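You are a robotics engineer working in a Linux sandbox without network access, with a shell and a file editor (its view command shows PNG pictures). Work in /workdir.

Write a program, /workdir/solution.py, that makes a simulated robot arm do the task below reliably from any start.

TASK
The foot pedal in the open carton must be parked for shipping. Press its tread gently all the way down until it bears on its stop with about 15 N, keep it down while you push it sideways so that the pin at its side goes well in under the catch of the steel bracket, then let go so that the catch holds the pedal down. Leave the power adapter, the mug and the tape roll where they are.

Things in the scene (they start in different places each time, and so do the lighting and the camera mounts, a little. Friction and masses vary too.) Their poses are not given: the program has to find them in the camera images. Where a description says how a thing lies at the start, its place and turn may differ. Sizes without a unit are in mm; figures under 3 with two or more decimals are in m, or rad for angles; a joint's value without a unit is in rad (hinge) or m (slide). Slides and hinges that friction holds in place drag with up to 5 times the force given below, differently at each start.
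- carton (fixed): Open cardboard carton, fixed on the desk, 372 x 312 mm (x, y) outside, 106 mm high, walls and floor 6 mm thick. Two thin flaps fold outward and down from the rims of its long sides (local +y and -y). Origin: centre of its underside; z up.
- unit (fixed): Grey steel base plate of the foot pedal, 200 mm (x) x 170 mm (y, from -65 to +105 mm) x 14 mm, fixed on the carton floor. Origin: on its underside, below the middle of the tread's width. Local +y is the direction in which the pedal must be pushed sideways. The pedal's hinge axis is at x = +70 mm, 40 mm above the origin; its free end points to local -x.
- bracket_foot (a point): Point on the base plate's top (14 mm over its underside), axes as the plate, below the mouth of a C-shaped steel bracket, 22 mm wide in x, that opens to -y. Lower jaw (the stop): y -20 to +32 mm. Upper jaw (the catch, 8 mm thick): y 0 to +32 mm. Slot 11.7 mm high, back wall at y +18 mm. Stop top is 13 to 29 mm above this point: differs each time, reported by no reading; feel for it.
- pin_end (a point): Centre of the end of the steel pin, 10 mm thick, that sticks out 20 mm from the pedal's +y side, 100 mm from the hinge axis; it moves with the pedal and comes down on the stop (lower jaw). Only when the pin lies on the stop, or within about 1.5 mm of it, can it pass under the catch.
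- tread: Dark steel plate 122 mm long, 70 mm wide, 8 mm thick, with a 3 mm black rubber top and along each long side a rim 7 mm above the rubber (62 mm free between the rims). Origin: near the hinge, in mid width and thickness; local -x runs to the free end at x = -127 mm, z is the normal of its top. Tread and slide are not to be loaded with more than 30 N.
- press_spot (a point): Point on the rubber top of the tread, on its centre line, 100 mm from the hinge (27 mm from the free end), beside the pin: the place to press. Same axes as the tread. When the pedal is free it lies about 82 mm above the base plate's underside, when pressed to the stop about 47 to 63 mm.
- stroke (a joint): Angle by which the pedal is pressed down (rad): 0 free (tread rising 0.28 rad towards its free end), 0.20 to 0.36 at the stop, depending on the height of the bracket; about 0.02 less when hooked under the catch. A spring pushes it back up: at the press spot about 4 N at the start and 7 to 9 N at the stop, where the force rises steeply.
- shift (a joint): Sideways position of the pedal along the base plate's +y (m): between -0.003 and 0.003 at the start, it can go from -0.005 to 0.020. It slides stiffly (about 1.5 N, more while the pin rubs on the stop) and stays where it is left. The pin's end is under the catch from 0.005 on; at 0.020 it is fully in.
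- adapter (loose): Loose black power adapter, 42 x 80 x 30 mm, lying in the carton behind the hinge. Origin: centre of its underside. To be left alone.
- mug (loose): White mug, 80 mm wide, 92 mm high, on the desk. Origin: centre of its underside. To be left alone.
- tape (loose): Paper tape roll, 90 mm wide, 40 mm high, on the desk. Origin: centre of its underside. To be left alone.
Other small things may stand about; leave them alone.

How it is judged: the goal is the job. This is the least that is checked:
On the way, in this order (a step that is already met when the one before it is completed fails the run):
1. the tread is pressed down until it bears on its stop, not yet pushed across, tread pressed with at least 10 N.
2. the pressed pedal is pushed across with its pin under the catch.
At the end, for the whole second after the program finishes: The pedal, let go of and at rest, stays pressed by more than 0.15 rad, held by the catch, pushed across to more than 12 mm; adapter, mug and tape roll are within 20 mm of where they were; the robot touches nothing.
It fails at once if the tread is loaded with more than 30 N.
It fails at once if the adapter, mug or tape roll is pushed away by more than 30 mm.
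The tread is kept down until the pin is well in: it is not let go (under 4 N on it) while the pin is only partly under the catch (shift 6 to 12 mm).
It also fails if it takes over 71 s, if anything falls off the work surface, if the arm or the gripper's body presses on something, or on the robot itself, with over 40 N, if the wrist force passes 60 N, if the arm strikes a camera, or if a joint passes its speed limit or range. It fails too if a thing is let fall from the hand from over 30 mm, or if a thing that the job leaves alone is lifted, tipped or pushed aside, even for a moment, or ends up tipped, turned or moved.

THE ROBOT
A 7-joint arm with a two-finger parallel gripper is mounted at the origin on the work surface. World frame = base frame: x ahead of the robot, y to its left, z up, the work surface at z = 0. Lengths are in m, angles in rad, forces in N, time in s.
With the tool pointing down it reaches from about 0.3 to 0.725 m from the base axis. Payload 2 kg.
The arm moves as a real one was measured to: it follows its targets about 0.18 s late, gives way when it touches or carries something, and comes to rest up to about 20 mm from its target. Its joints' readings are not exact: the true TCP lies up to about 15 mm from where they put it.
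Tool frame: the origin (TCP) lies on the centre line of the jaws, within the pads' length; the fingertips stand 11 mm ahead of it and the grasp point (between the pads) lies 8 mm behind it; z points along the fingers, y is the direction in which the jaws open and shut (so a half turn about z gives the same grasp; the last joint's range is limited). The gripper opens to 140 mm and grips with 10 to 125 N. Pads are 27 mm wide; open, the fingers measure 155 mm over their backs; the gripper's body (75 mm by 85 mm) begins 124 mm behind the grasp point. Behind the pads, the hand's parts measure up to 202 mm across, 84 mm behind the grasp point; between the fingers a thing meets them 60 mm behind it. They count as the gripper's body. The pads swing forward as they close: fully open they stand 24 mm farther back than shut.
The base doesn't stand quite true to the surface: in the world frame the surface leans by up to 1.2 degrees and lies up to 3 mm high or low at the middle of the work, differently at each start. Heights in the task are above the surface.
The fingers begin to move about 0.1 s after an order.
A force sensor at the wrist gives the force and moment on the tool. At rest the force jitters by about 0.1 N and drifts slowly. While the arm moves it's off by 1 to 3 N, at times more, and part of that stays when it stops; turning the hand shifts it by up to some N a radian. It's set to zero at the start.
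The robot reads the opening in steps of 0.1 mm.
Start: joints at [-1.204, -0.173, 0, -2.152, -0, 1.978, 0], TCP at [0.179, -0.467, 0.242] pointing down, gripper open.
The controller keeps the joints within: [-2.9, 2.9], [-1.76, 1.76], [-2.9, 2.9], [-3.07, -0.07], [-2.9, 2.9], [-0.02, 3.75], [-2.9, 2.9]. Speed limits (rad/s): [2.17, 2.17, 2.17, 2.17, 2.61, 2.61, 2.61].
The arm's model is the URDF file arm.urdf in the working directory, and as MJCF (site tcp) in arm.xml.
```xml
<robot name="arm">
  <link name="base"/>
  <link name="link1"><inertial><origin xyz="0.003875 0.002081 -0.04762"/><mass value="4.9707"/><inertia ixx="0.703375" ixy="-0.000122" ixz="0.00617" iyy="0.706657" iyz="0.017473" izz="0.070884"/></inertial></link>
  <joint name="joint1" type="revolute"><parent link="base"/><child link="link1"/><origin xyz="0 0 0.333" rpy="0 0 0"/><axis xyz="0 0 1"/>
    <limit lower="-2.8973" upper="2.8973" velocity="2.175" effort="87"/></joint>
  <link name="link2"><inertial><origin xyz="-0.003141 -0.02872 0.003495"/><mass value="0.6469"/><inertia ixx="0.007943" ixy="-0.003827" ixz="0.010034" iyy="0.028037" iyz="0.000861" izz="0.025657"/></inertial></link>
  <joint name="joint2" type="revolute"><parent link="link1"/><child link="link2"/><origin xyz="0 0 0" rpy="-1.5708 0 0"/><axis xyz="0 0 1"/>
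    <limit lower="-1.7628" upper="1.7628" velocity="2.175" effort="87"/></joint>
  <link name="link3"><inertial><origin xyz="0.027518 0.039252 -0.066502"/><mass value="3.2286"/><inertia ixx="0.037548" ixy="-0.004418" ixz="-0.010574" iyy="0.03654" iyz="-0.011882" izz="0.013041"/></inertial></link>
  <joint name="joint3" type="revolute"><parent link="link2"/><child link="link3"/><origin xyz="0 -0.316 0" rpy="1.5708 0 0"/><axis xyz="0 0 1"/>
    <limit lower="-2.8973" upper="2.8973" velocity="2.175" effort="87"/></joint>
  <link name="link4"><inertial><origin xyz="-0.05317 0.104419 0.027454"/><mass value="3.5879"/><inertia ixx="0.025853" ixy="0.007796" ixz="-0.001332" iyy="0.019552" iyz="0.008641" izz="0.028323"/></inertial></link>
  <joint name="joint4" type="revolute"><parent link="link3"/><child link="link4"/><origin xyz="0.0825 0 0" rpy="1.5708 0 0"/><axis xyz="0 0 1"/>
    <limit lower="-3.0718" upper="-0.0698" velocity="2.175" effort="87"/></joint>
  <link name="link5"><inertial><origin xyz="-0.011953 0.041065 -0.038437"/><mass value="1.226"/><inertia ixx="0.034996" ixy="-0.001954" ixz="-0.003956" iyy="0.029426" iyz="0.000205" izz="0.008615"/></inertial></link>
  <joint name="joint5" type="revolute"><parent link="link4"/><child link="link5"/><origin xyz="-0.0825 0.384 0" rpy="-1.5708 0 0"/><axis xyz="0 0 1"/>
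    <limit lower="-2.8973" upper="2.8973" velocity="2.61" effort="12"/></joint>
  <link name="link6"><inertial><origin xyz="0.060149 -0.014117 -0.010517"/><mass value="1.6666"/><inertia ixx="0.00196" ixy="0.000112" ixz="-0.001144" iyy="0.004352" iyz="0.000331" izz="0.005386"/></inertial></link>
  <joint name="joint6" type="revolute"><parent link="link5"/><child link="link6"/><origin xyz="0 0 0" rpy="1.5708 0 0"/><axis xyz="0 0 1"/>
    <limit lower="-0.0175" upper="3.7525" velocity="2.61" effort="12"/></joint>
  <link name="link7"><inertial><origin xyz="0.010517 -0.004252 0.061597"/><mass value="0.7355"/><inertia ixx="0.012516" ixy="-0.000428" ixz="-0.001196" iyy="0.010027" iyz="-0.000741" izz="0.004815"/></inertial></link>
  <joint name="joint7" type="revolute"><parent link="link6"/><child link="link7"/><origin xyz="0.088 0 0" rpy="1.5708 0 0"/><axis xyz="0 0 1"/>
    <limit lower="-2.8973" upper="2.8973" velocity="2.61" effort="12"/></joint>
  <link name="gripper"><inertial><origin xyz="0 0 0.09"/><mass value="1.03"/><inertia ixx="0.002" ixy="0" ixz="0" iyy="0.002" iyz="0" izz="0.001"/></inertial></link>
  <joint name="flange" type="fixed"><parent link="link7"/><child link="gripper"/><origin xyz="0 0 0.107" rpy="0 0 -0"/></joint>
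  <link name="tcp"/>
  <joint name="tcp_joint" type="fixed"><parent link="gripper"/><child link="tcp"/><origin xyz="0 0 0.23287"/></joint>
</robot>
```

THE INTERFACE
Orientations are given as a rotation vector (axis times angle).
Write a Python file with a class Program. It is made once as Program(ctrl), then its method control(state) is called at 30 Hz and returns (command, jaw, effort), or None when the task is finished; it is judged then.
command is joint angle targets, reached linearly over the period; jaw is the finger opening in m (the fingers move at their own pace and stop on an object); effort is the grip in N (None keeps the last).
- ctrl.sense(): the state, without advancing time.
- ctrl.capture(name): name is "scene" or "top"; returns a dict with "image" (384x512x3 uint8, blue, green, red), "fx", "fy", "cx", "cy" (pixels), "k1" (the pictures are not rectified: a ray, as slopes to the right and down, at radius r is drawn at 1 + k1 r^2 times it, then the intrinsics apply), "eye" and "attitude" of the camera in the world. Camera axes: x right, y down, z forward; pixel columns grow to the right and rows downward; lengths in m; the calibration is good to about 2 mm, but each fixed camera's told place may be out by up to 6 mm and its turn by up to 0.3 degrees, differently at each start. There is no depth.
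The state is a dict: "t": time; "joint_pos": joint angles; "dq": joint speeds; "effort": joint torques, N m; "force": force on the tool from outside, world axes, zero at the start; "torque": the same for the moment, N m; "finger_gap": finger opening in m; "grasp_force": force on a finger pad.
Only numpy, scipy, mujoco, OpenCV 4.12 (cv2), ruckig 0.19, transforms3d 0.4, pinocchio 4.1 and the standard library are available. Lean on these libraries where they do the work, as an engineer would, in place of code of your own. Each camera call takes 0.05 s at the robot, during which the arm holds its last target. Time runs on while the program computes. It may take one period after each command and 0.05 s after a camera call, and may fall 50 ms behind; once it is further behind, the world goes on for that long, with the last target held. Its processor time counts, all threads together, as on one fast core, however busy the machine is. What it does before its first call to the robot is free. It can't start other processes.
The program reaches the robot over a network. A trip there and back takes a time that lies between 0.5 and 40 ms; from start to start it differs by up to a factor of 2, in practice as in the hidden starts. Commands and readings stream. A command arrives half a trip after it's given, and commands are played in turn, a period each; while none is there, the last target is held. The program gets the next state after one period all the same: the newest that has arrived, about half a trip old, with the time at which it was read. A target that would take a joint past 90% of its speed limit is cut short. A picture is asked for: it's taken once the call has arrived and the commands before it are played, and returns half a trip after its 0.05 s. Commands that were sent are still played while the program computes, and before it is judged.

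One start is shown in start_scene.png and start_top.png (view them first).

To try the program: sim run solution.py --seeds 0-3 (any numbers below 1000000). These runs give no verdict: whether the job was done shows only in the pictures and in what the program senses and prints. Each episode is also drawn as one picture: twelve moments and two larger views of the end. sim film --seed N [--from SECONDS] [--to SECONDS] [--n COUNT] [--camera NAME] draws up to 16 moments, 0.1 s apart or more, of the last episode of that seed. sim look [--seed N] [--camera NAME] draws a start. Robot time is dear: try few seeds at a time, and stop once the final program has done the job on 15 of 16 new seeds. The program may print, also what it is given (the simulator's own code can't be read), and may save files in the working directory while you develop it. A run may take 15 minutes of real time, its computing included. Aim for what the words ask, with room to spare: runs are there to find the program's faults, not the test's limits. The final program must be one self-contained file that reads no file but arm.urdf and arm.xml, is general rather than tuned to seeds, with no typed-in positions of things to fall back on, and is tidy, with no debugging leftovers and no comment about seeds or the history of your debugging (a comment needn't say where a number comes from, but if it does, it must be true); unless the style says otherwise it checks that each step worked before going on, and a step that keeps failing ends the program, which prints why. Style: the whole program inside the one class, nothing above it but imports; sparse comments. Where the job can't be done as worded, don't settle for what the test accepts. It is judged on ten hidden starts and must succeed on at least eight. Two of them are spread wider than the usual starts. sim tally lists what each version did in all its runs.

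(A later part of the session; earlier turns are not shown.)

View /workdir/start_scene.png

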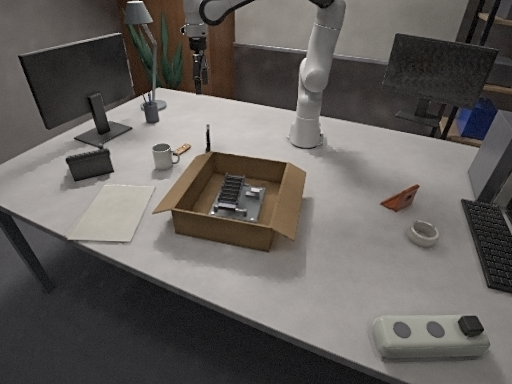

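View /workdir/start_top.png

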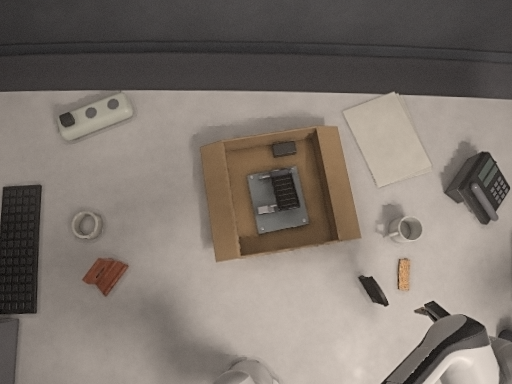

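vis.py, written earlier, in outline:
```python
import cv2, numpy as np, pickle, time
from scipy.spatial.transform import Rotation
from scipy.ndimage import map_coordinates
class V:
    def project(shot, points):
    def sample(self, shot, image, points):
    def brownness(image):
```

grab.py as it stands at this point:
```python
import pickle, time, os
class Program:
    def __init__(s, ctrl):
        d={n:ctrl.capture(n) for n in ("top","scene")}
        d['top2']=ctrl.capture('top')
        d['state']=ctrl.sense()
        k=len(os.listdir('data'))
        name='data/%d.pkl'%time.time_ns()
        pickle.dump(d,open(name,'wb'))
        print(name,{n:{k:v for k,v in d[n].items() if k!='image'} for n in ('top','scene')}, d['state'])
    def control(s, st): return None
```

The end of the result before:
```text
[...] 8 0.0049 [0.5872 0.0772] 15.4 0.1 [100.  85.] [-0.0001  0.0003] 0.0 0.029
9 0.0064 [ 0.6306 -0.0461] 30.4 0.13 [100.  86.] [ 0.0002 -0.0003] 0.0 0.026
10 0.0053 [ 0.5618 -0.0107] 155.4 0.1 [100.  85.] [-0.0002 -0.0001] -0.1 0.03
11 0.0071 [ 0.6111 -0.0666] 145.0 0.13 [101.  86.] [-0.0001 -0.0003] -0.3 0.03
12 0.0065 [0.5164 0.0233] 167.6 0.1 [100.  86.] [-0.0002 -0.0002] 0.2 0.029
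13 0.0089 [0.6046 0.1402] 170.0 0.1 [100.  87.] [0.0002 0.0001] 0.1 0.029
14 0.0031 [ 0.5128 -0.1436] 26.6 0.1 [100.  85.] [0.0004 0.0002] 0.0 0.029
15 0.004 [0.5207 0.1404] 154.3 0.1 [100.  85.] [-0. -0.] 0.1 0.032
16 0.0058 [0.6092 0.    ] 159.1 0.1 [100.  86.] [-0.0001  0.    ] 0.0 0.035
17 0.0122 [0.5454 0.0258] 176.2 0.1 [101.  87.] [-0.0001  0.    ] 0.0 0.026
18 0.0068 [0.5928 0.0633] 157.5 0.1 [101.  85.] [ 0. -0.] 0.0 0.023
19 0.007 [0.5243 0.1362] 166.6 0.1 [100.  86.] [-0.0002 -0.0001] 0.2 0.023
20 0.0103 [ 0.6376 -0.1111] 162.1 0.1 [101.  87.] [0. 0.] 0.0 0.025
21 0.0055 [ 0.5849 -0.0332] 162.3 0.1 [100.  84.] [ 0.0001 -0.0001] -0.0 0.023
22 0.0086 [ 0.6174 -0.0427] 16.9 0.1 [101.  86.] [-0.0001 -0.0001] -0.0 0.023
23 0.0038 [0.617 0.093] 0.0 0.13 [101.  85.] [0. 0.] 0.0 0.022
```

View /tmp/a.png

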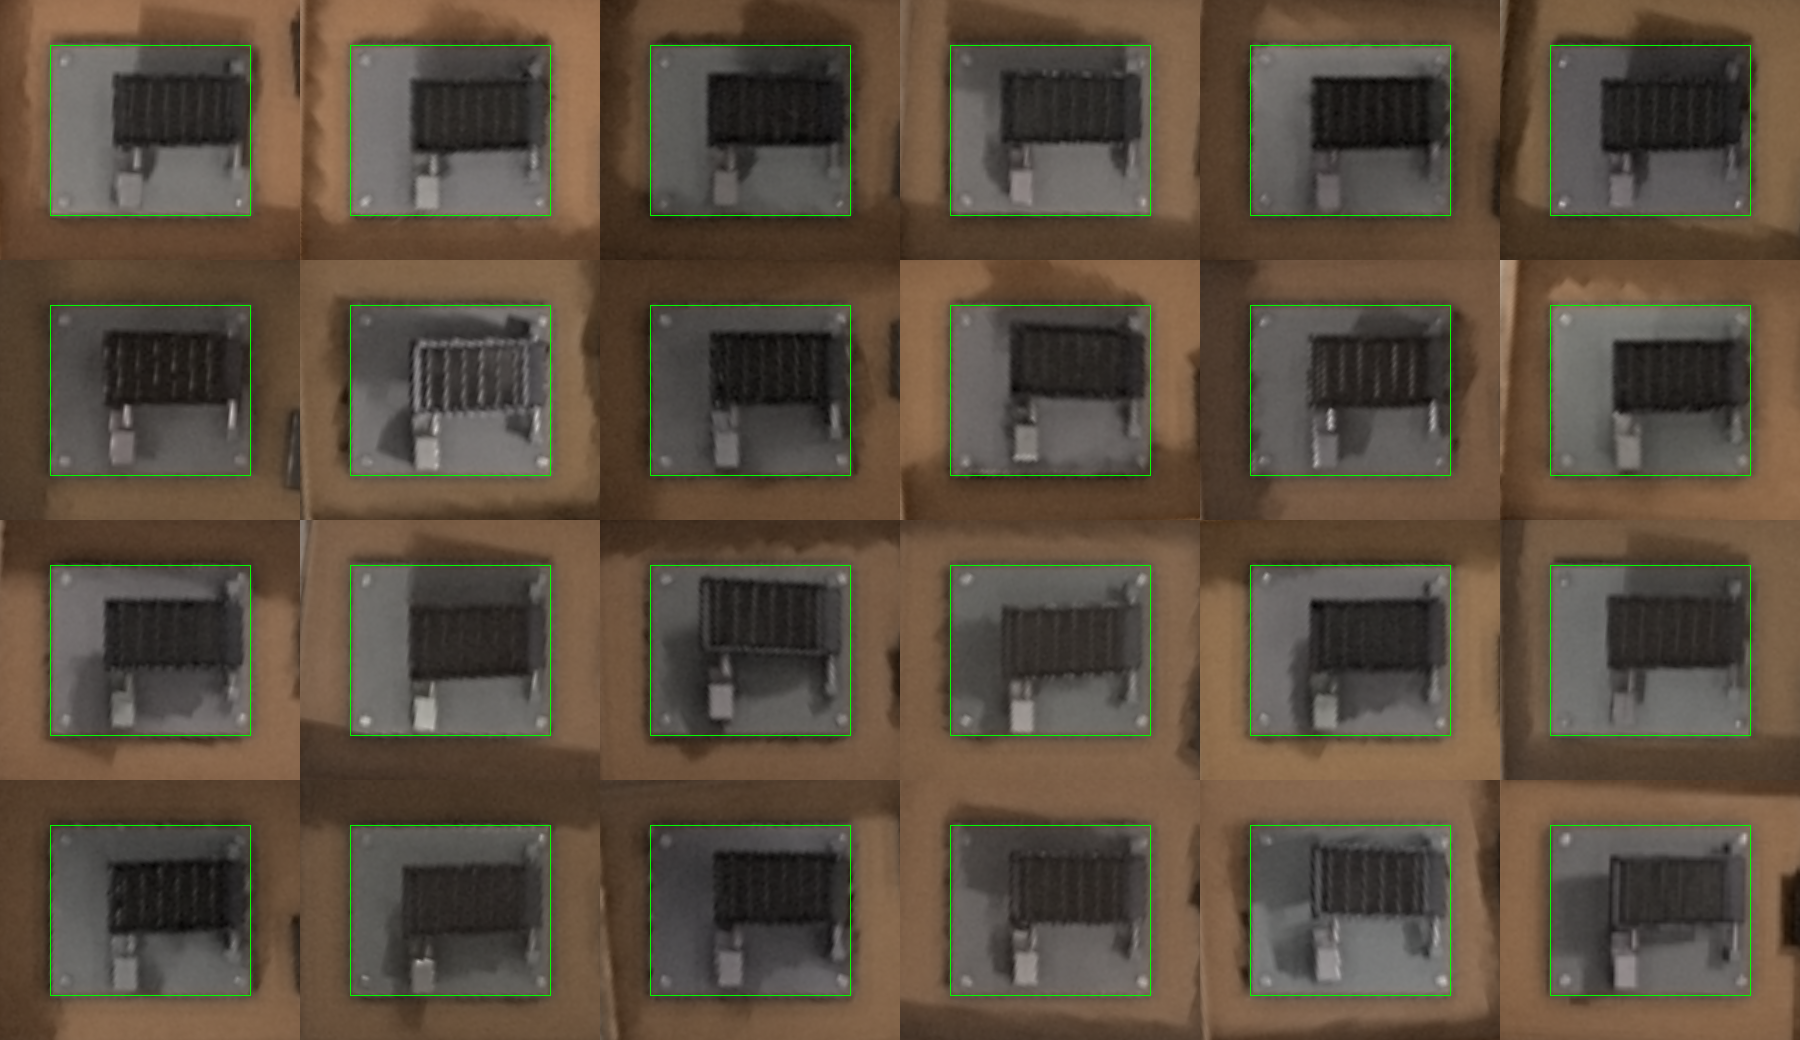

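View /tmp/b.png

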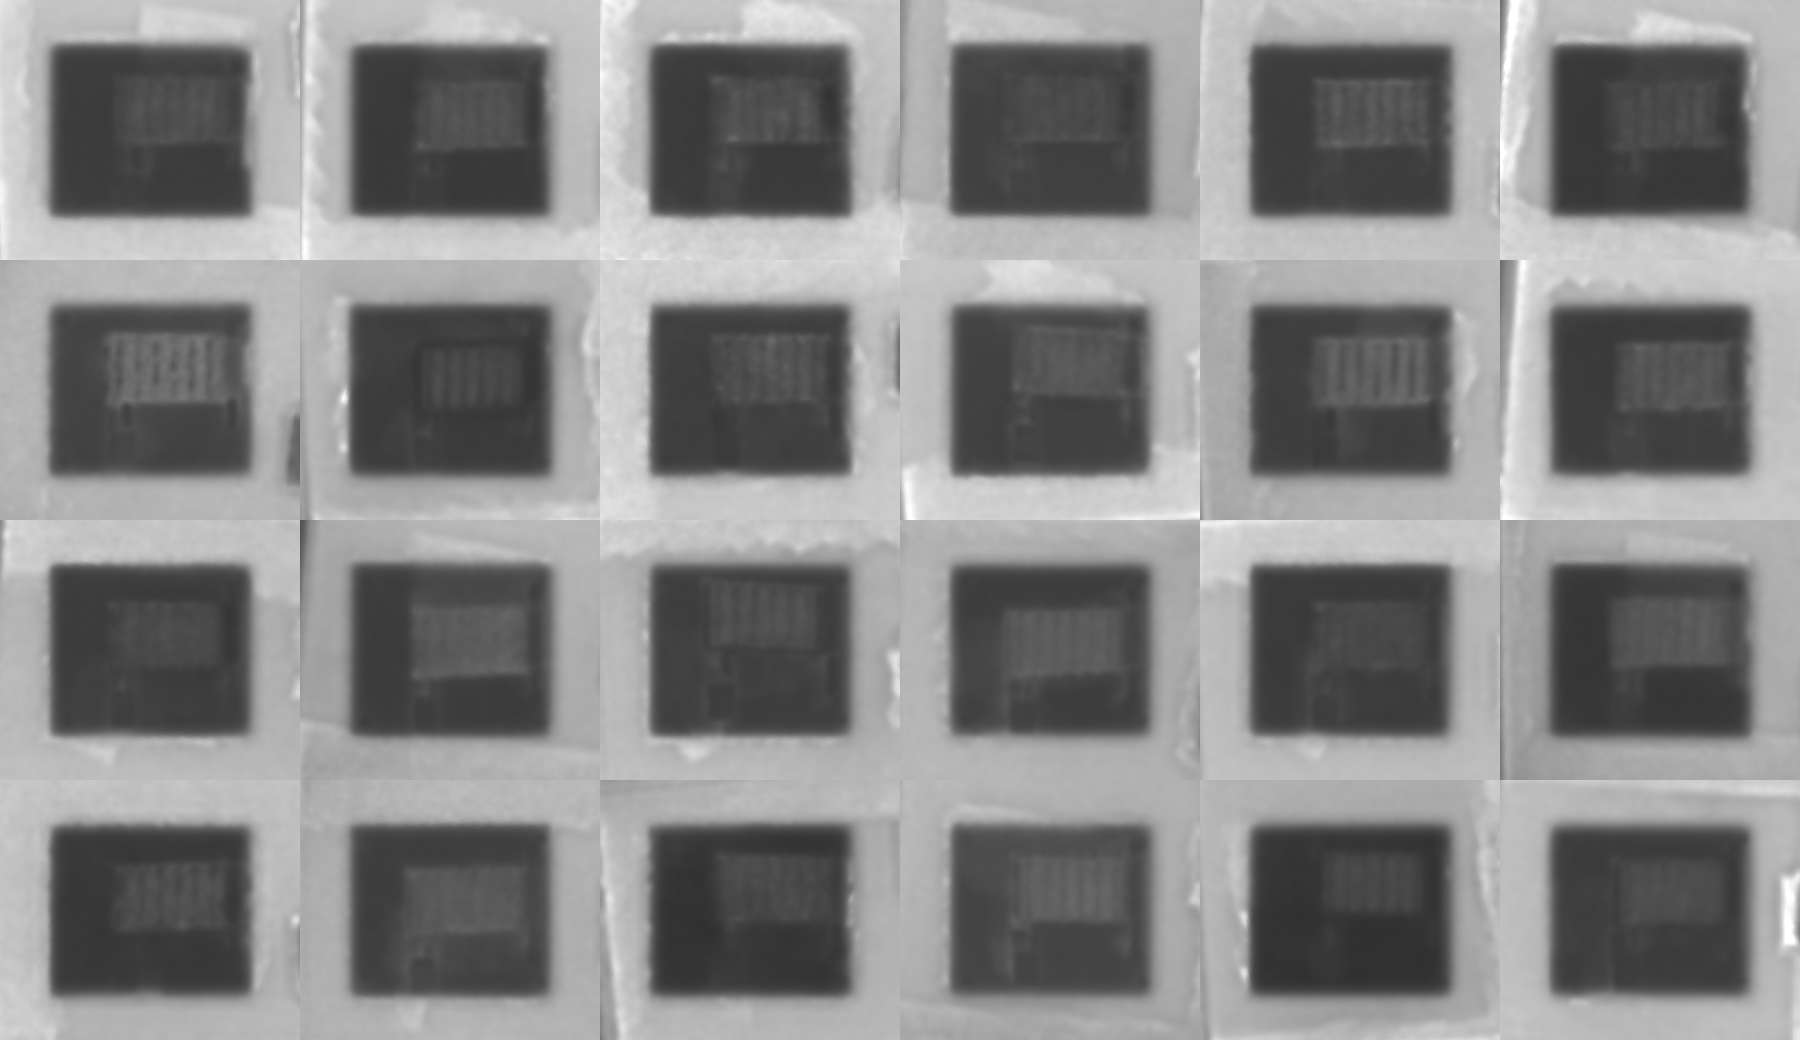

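```bash
cd /workdir; cat > solution.py <<'E'
from collections import deque

import cv2
import mujoco
import numpy as np
from ruckig import InputParameter, Ruckig, Trajectory
from scipy.spatial.transform import Rotation


class Program:
    """Presses the pedal with shut fingertips, slides it under the catch and lets go.

    Points and forces are in the base plate's frame unless named otherwise.
    """

    class Failed(Exception):
        pass

    DT = 1 / 30
    LAG_STEPS = 7
    FINGERTIP = 0.011
    GRIP = 100.0

    CARTON_FLOOR = 0.006
    PLATE_SIZE = np.array([0.200, 0.170, 0.014])
    PLATE_MID_Y = 0.020
    HINGE = np.array([0.070, 0.0, 0.040])
    SPOT = np.array([-0.100, 0.0, 0.015])
    FREE_TILT = 0.28

    TRAVEL_Z = 0.27
    HOVER_Z = 0.120
    PRESS_FORCE = 15.0

    def __init__(self, ctrl):
        self.ctrl = ctrl
        self.model = mujoco.MjModel.from_xml_path("arm.xml")
        self.data = mujoco.MjData(self.model)
        self.site = self.model.site("tcp").id
        self.state = ctrl.sense()
        self.q = np.array(self.state["joint_pos"])
        self.jaw = self.state["finger_gap"]
        self.origin, self.axes = np.zeros(3), np.eye(3)
        self.tare = np.zeros(3)
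        self.forces = deque(maxlen=3)
        self.steps = self.job()

    def control(self, state):
        self.state = state
        self.forces.append(state["force"])
        try:
            next(self.steps)
        except StopIteration:
            return None
        except self.Failed as why:
            print("Stopped:", why)
            return None
        return self.q, self.jaw, self.GRIP

    def job(self):
        self.find_plate()
        yield from self.approach()
        yield from self.touch()
        yield from self.press()
        yield from self.slide()
        yield from self.release()

    def approach(self):
        self.phase = 1
        self.jaw = 0.0
        start, turn = self.fk(self.q)
        down = self.axes @ np.diag([1.0, -1.0, -1.0])
        if self.axes[:2, 0] @ self.origin[:2] < 0:
            down = down @ np.diag([-1.0, -1.0, 1.0])
        self.down = down
        yield from self.move_joints(self.ik(np.append(start[:2], self.TRAVEL_Z), turn, self.q))
        spot = self.spot(self.FREE_TILT)
        above = self.to_world([spot[0], 0.0, self.TRAVEL_Z])
        seed = self.q.copy()
        seed[0] = np.arctan2(above[1], above[0])
        yield from self.move_joints(self.ik(above, down, seed))
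        self.goal = np.array([spot[0], 0.0, self.TRAVEL_Z])
        self.trim, self.twist = np.zeros(3), np.zeros(3)
        self.past = deque([self.goal.copy()] * self.LAG_STEPS, maxlen=self.LAG_STEPS)
        self.phase = 2
        yield from self.move_line([spot[0], 0.0, self.HOVER_Z], 0.12)
        yield from self.hold(1.5)

    def touch(self):
        self.phase = 3
        for _ in range(20):
            self.goal[2] -= 0.012 * self.DT
            yield from self.servo()
        yield from self.zero_force()
        while self.force[2] < 2.5:
            if self.tip[2] < 0.05:
                raise self.Failed("no tread")
            self.goal[2] -= 0.012 * self.DT
            yield from self.servo()
        self.contact = self.tip

    def zero_force(self):
        self.tare = np.mean(self.forces, axis=0)
        yield from ()

    def keep_force(self, force):
        self.goal[2] -= np.clip(0.002 * (force - self.force[2]), -0.02, 0.012) * self.DT

    def press(self):
        self.phase = 4
        start = self.goal.copy()
        held = 0
        for _ in range(450):
            depth = self.contact[2] - self.tip[2]
            tilt = self.FREE_TILT - np.clip(depth / 0.1, 0, 0.36)
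            self.goal[0] = start[0] + self.spot(tilt)[0] - self.spot(self.FREE_TILT)[0]
            self.goal[1] = start[1] - 0.003 * np.clip(depth / 0.008, 0, 1)
            self.keep_force(self.PRESS_FORCE)
            yield from self.servo((1, 1, 0))
            held = held + 1 if abs(self.force[2] - self.PRESS_FORCE) < 1.5 else 0
            if held > 20:
                return
        raise self.Failed("no stop")

    def slide(self):
        self.phase = 5
        start = self.tip
        for _ in range(450):
            self.goal[1] += 0.008 * self.DT
            self.keep_force(self.PRESS_FORCE)
            yield from self.servo((1, 0, 0))
            if -self.force[1] > 13 or self.tip[1] - start[1] > 0.06:
                break
        self.phase = 6
        for _ in range(90):
            self.goal[1] += np.clip(0.002 * (self.force[1] + 2), -0.02, 0.02) * self.DT
            self.keep_force(self.PRESS_FORCE)
            yield from self.servo((1, 0, 0))

    def release(self):
        self.phase = 7
        while self.tip[2] < self.contact[2] + 0.01:
            self.goal[2] += 0.015 * self.DT
            yield from self.servo((1, 0, 0))
        yield from self.move_line(self.goal + [0, 0, 0.08], 0.1)
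        yield from self.hold(0.5)

    # Motion

    @property
    def tip(self):
        return (self.fk(self.state["joint_pos"])[0] - self.origin) @ self.axes

    @property
    def force(self):
        return (np.mean(self.forces, axis=0) - self.tare) @ self.axes

    def to_world(self, point):
        return self.origin + np.asarray(point) @ self.axes.T

    def spot(self, tilt):
        return self.HINGE + Rotation.from_euler("y", tilt).apply(self.SPOT)

    def fk(self, q):
        self.data.qpos[:] = q
        mujoco.mj_kinematics(self.model, self.data)
        turn = self.data.site_xmat[self.site].reshape(3, 3).copy()
        return self.data.site_xpos[self.site] + self.FINGERTIP * turn[:, 2], turn

    def ik(self, point, turn, seed):
        q = seed.copy()
        jac = np.zeros((6, 7))
        free = [0, 1, 3, 4, 5, 6]
        for _ in range(60):
            at, now = self.fk(q)
            error = np.append(point - at, Rotation.from_matrix(turn @ now.T).as_rotvec())
            if np.linalg.norm(error) < 1e-5:
                return q
            mujoco.mj_comPos(self.model, self.data)
            mujoco.mj_jac(self.model, self.data, jac[:3], jac[3:], at, self.model.site_bodyid[self.site])
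            step = np.linalg.lstsq(jac[:, free], error, rcond=None)[0]
            q[free] += step / max(1.0, np.abs(step).max() / 0.3)
            q = np.clip(q, *(self.model.jnt_range + [0.05, -0.05]).T)
        raise self.Failed("the pedal is out of reach")

    @classmethod
    def profile(cls, start, end, speed, acceleration):
        n = len(start)
        request, path = InputParameter(n), Trajectory(n)
        request.current_position, request.target_position = list(start), list(end)
        request.max_velocity = [speed] * n
        request.max_acceleration = [acceleration] * n
        request.max_jerk = [5 * acceleration] * n
        Ruckig(n).calculate(request, path)
        for t in np.arange(cls.DT, path.duration + cls.DT, cls.DT):
            yield np.array(path.at_time(min(t, path.duration))[0])

    def move_joints(self, q):
        for self.q in self.profile(self.q, q, 0.8, 1.5):
            yield

    def move_line(self, point, speed):
        for self.goal in self.profile(self.goal, point, speed, 0.3):
            yield from self.servo()

    def hold(self, seconds):
        for _ in range(round(seconds / self.DT)):
            yield from self.servo()

    def servo(self, tracked=(1, 1, 1)):
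        """One period towards the goal; integral trim takes out the arm's sag on the tracked axes."""
        gain = 1.5 * self.DT
        self.trim += gain * (self.past[0] - self.tip) * tracked
        self.past.append(self.goal.copy())
        turn = self.fk(self.state["joint_pos"])[1]
        self.twist += gain * Rotation.from_matrix(self.down @ turn.T).as_rotvec()
        aim = Rotation.from_rotvec(self.twist).as_matrix() @ self.down
        self.q = self.ik(self.to_world(self.goal + self.trim), aim, self.q)
        yield

    # Vision

    @staticmethod
    def sample(shot, image, world):
        """The image's values at a 2-D grid of world points."""
        lens = np.array([[shot["fx"], 0, shot["cx"]], [0, shot["fy"], shot["cy"]], [0, 0, 1]])
        seen = (world - shot["eye"]) @ Rotation.from_rotvec(shot["attitude"]).as_matrix()
        ray = seen[..., :2] / seen[..., 2:]
        ray *= 1 + shot["k1"] * (ray ** 2).sum(axis=-1, keepdims=True)
        pixels = ray * [shot["fx"], shot["fy"]] + [shot["cx"], shot["cy"]]
        return cv2.remap(image, pixels.astype(np.float32), None, cv2.INTER_LINEAR)

    def find_plate(self):
        shot = self.ctrl.capture("top")
        blue, _, red = cv2.split(cv2.GaussianBlur(shot["image"].astype(np.float32), (0, 0), 0.7))
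        cell = 0.002
        x, y = np.meshgrid(np.arange(0.15, 0.95, cell), np.arange(-0.55, 0.55, cell))
        desk = np.dstack([x, y, np.full_like(x, self.CARTON_FLOOR + self.PLATE_SIZE[2] / 2)])
        brown = self.sample(shot, (red - blue) / (red + blue + 10), desk)
        fits = []
        for level in (0.07, 0.10, 0.13, 0.16, 0.19):
            contours, tree = cv2.findContours(np.uint8(brown > level), cv2.RETR_CCOMP, cv2.CHAIN_APPROX_NONE)
            for i, contour in enumerate(contours):
                if tree[0, i, 3] < 0 or len(contour) < 200:
                    continue
                middle, size, angle = cv2.minAreaRect(contour)
                if size[0] < size[1]:
                    size, angle = size[::-1], angle + 90
                misfit = np.abs(np.array(size) * cell - self.PLATE_SIZE[:2]).sum()
                misfit += 0.1 * (1 - cv2.contourArea(contour) / np.prod(size))
                fits.append((misfit, middle, angle))
        misfit, middle, angle = min(fits)
        middle = np.append(desk[0, 0, :2] + np.array(middle) * cell, self.CARTON_FLOOR)
        angle = (angle + 90) % 180 - 90
        self.axes = Rotation.from_euler("z", angle, degrees=True).as_matrix()
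        self.origin = middle - self.PLATE_MID_Y * self.axes[:, 1]
E
cat > mkdev.sh <<'E'
cat solution.py | sed 's/^class Program:/class Base:/' > dev.py
cat >> dev.py <<'P'


import pickle, time
class Spy:
    def __init__(s,c): s.c=c; s.shots=[]
    def sense(s): return s.c.sense()
    def capture(s,n):
        r=s.c.capture(n); s.shots.append((n,r)); return r
class Program(Base):
    def __init__(s, ctrl):
        s.log=[]; s.extra=[]; s.raw=ctrl; s.lastph=0
        Base.__init__(s, Spy(ctrl))
    def control(s, st):
        r=Base.control(s,st)
        ph=getattr(s,'phase',0)
        if hasattr(s,'goal'):
            s.log.append(np.r_[st['t'],ph,s.tip,s.goal,s.trim,s.force,s.twist,st['finger_gap'],st['torque']@s.axes,st['joint_pos'],s.q])
        if SHOTS and ph!=s.lastph and ph==3:
            s.extra.append((st,s.raw.capture('scene'),s.raw.capture('top')))
        s.lastph=ph
        if r is None:
            if SHOTS: s.extra.append((st,s.raw.capture('scene'),s.raw.capture('top')))
            n='data/%d.pkl'%time.time_ns()
            pickle.dump(dict(log=np.array(s.log),shots=s.ctrl.shots,extra=s.extra,origin=s.origin,axes=s.axes),open(n,'wb')); print(n)
        return r
SHOTS=True
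P
E
cat > run.sh <<'E'
sh mkdev.sh; sim run dev.py --seeds $1 | tee run.log
python - <<'P'
import re,os
for blk in re.split(r'(?=seed \d+:)',open('run.log').read()):
    s=re.match(r'seed (\d+)',blk); f=re.search(r'data/\d+.pkl',blk)
    if s and f: os.rename(f[0],'data/r%s.pkl'%s[1])
P
E
cat > plot.py <<'E'
import sys,pickle,numpy as np,cv2
def panel(t,ys,ph,title,W=620,H=300):
    im=np.full((H,W,3),255,np.uint8); lo,hi=min(y.min() for y in ys),max(y.max() for y in ys)+1e-6
    X=lambda t_:40+(t_-t[0])/(t[-1]-t[0])*(W-45); Y=lambda y:H-15-(y-lo)/(hi-lo)*(H-30)
    st=5 if hi-lo<60 else 10 if hi-lo<130 else 50
    for v in np.arange(np.ceil(lo/st)*st,hi,st):
        cv2.line(im,(40,int(Y(v))),(W,int(Y(v))),(220,)*3); cv2.putText(im,'%g'%v,(0,int(Y(v))+4),0,.4,(0,0,0))
    for i in np.flatnonzero(np.diff(ph)):
        cv2.line(im,(int(X(t[i])),0),(int(X(t[i])),H),(150,)*3); cv2.putText(im,'%.0f'%t[i],(int(X(t[i])),H-2),0,.4,(0,0,0))
    for y,c in zip(ys,[(0,0,255),(0,150,0),(255,0,0)]): cv2.polylines(im,[np.c_[X(t),Y(y)].astype(np.int32)],False,c,1,cv2.LINE_AA)
    cv2.putText(im,title,(45,12),0,.45,(0,0,0)); return im
rows=[]
for s in sys.argv[1:]:
    L=pickle.load(open('data/r%s.pkl'%s,'rb'))['log']; L=L[L[:,4]<0.135]; t=L[:,0]; ph=L[:,1]
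    rows.append(cv2.hconcat([panel(t,list((L[:,2:5]*1e3-[0,0,70]).T),ph,s+' tip xyz (z-70)'),panel(t,list(((L[:,5:8]+L[:,8:11]-L[:,2:5])*1e3).T),ph,'cmd - tip'),panel(t,list(L[:,11:14].T),ph,'force')]))
cv2.imwrite('/tmp/p.png',cv2.vconcat(rows))
E
sh run.sh 0-2; python plot.py 0 1 2; ls pics
```

View /tmp/p.png

```text
seed 0: ran (35.07 s)
  peaks (forces smoothed over 0.04 s; joint_speed as a share of its limit): {'wrist_N': 20.51, 'joint_speed': 0.38}
  printed:
    data/1799214370258278195.pkl
seed 1: ran (35.75 s)
  peaks (forces smoothed over 0.04 s; joint_speed as a share of its limit): {'wrist_N': 20.03, 'joint_speed': 0.38}
  printed:
    data/1799214371237240507.pkl
seed 2: ran (32.57 s)
  peaks (forces smoothed over 0.04 s; joint_speed as a share of its limit): {'wrist_N': 20.97, 'joint_speed': 0.38}
  printed:
    data/1799214365776184310.pkl
seed 0 drawn, picture: /workdir/pics/film_27_0.png
seed 1 drawn, picture: /workdir/pics/film_27_1.png
seed 2 drawn, picture: /workdir/pics/film_27_2.png
3 run
film_27_0.png
film_27_1.png
film_27_2.png
look_1.png
look_2.png
```

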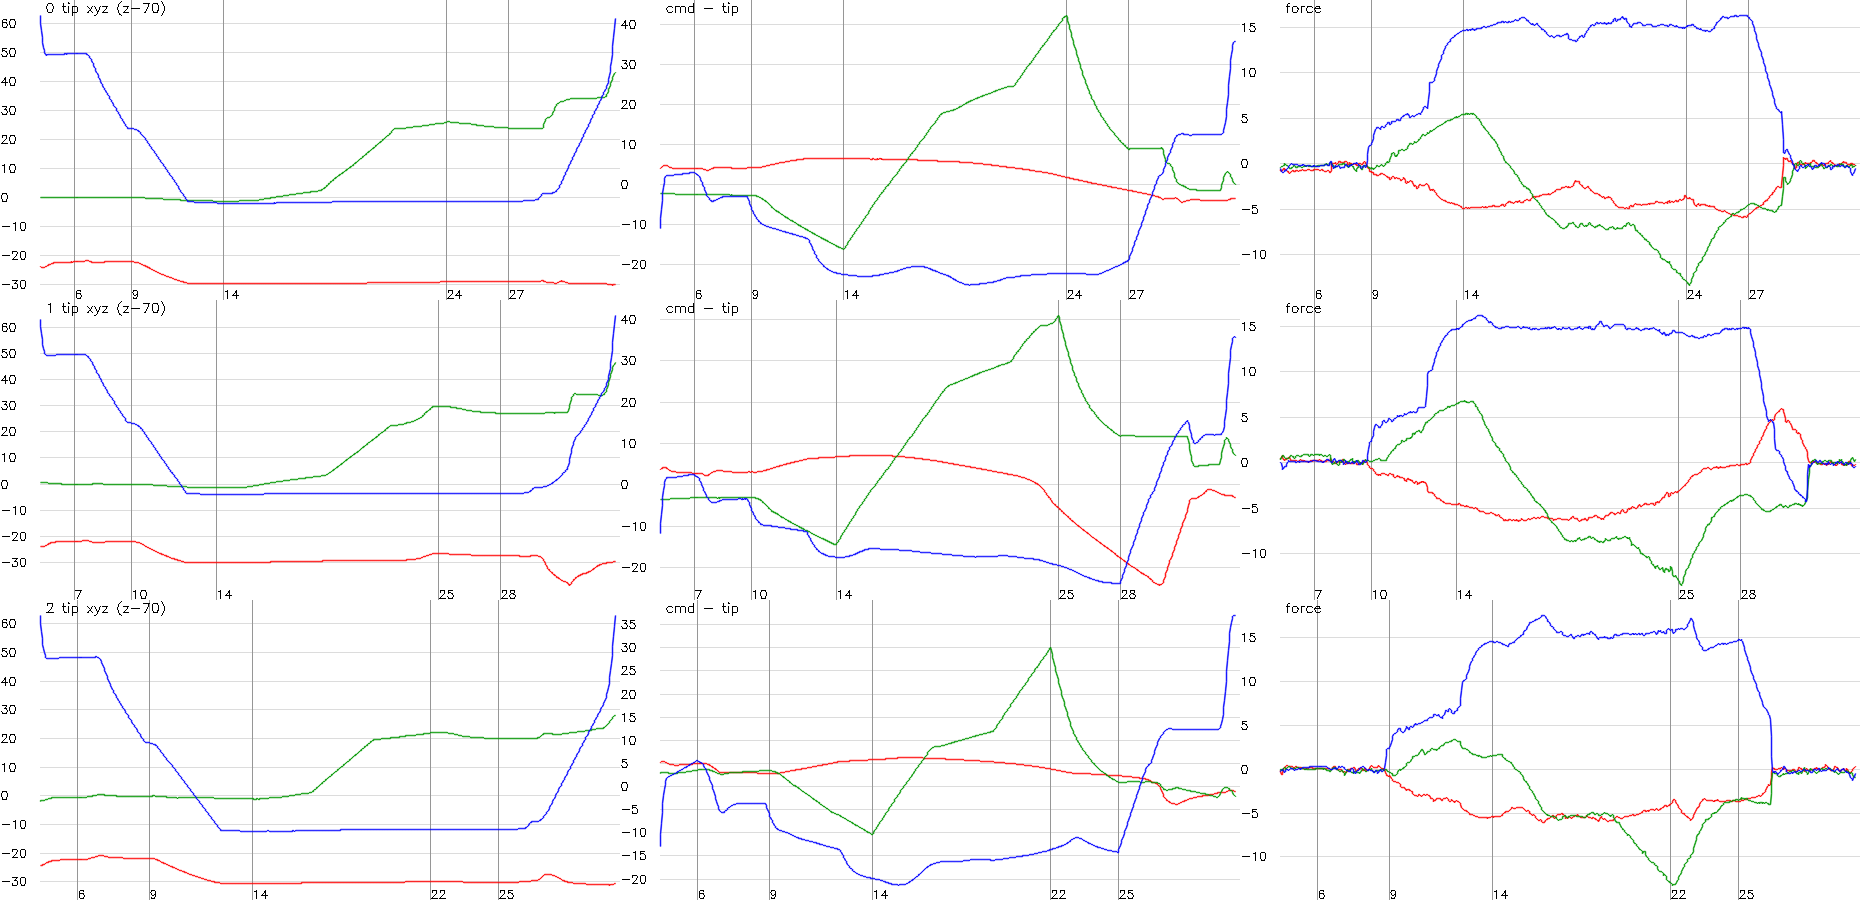

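View /workdir/pics/film_27_1.png

```bash
cd /workdir; cat > show.py <<'E'
import sys,pickle,numpy as np,cv2
from vis import V
import solution,mujoco
P=solution.Program.__new__(solution.Program); P.model=mujoco.MjModel.from_xml_path('arm.xml');P.data=mujoco.MjData(P.model);P.site=0
rows=[]
for s in sys.argv[1:]:
    d=pickle.load(open('data/r%s.pkl'%s,'rb')); row=[]
    for st,sc,tp in d['extra']:
        for sh in (sc,tp):
            c=V.project(sh,d['origin']+[0,0,.08]).astype(int); K=5
            im=cv2.resize(sh['image'][c[1]-45:c[1]+40,c[0]-45:c[0]+45],None,fx=K,fy=K,interpolation=cv2.INTER_CUBIC)
            im=(255*(im/255)**.7).astype(np.uint8)
            f=lambda p:tuple(((V.project(sh,p)-c+45+.5)*K).astype(int).tolist())
            cv2.circle(im,f(P.fk(st['joint_pos'])[0]),3,(0,0,255),-1)
            for p in([-.1,-.065],[.1,-.065],[.1,.105],[-.1,.105]): cv2.circle(im,f(d['origin']+d['axes']@[*p,.014]),2,(0,255,0),-1)
            row.append(im)
    rows.append(cv2.hconcat(row))
cv2.imwrite('/tmp/s.png',cv2.vconcat(rows))
E
python show.py 0 1 2
```

View /tmp/s.png

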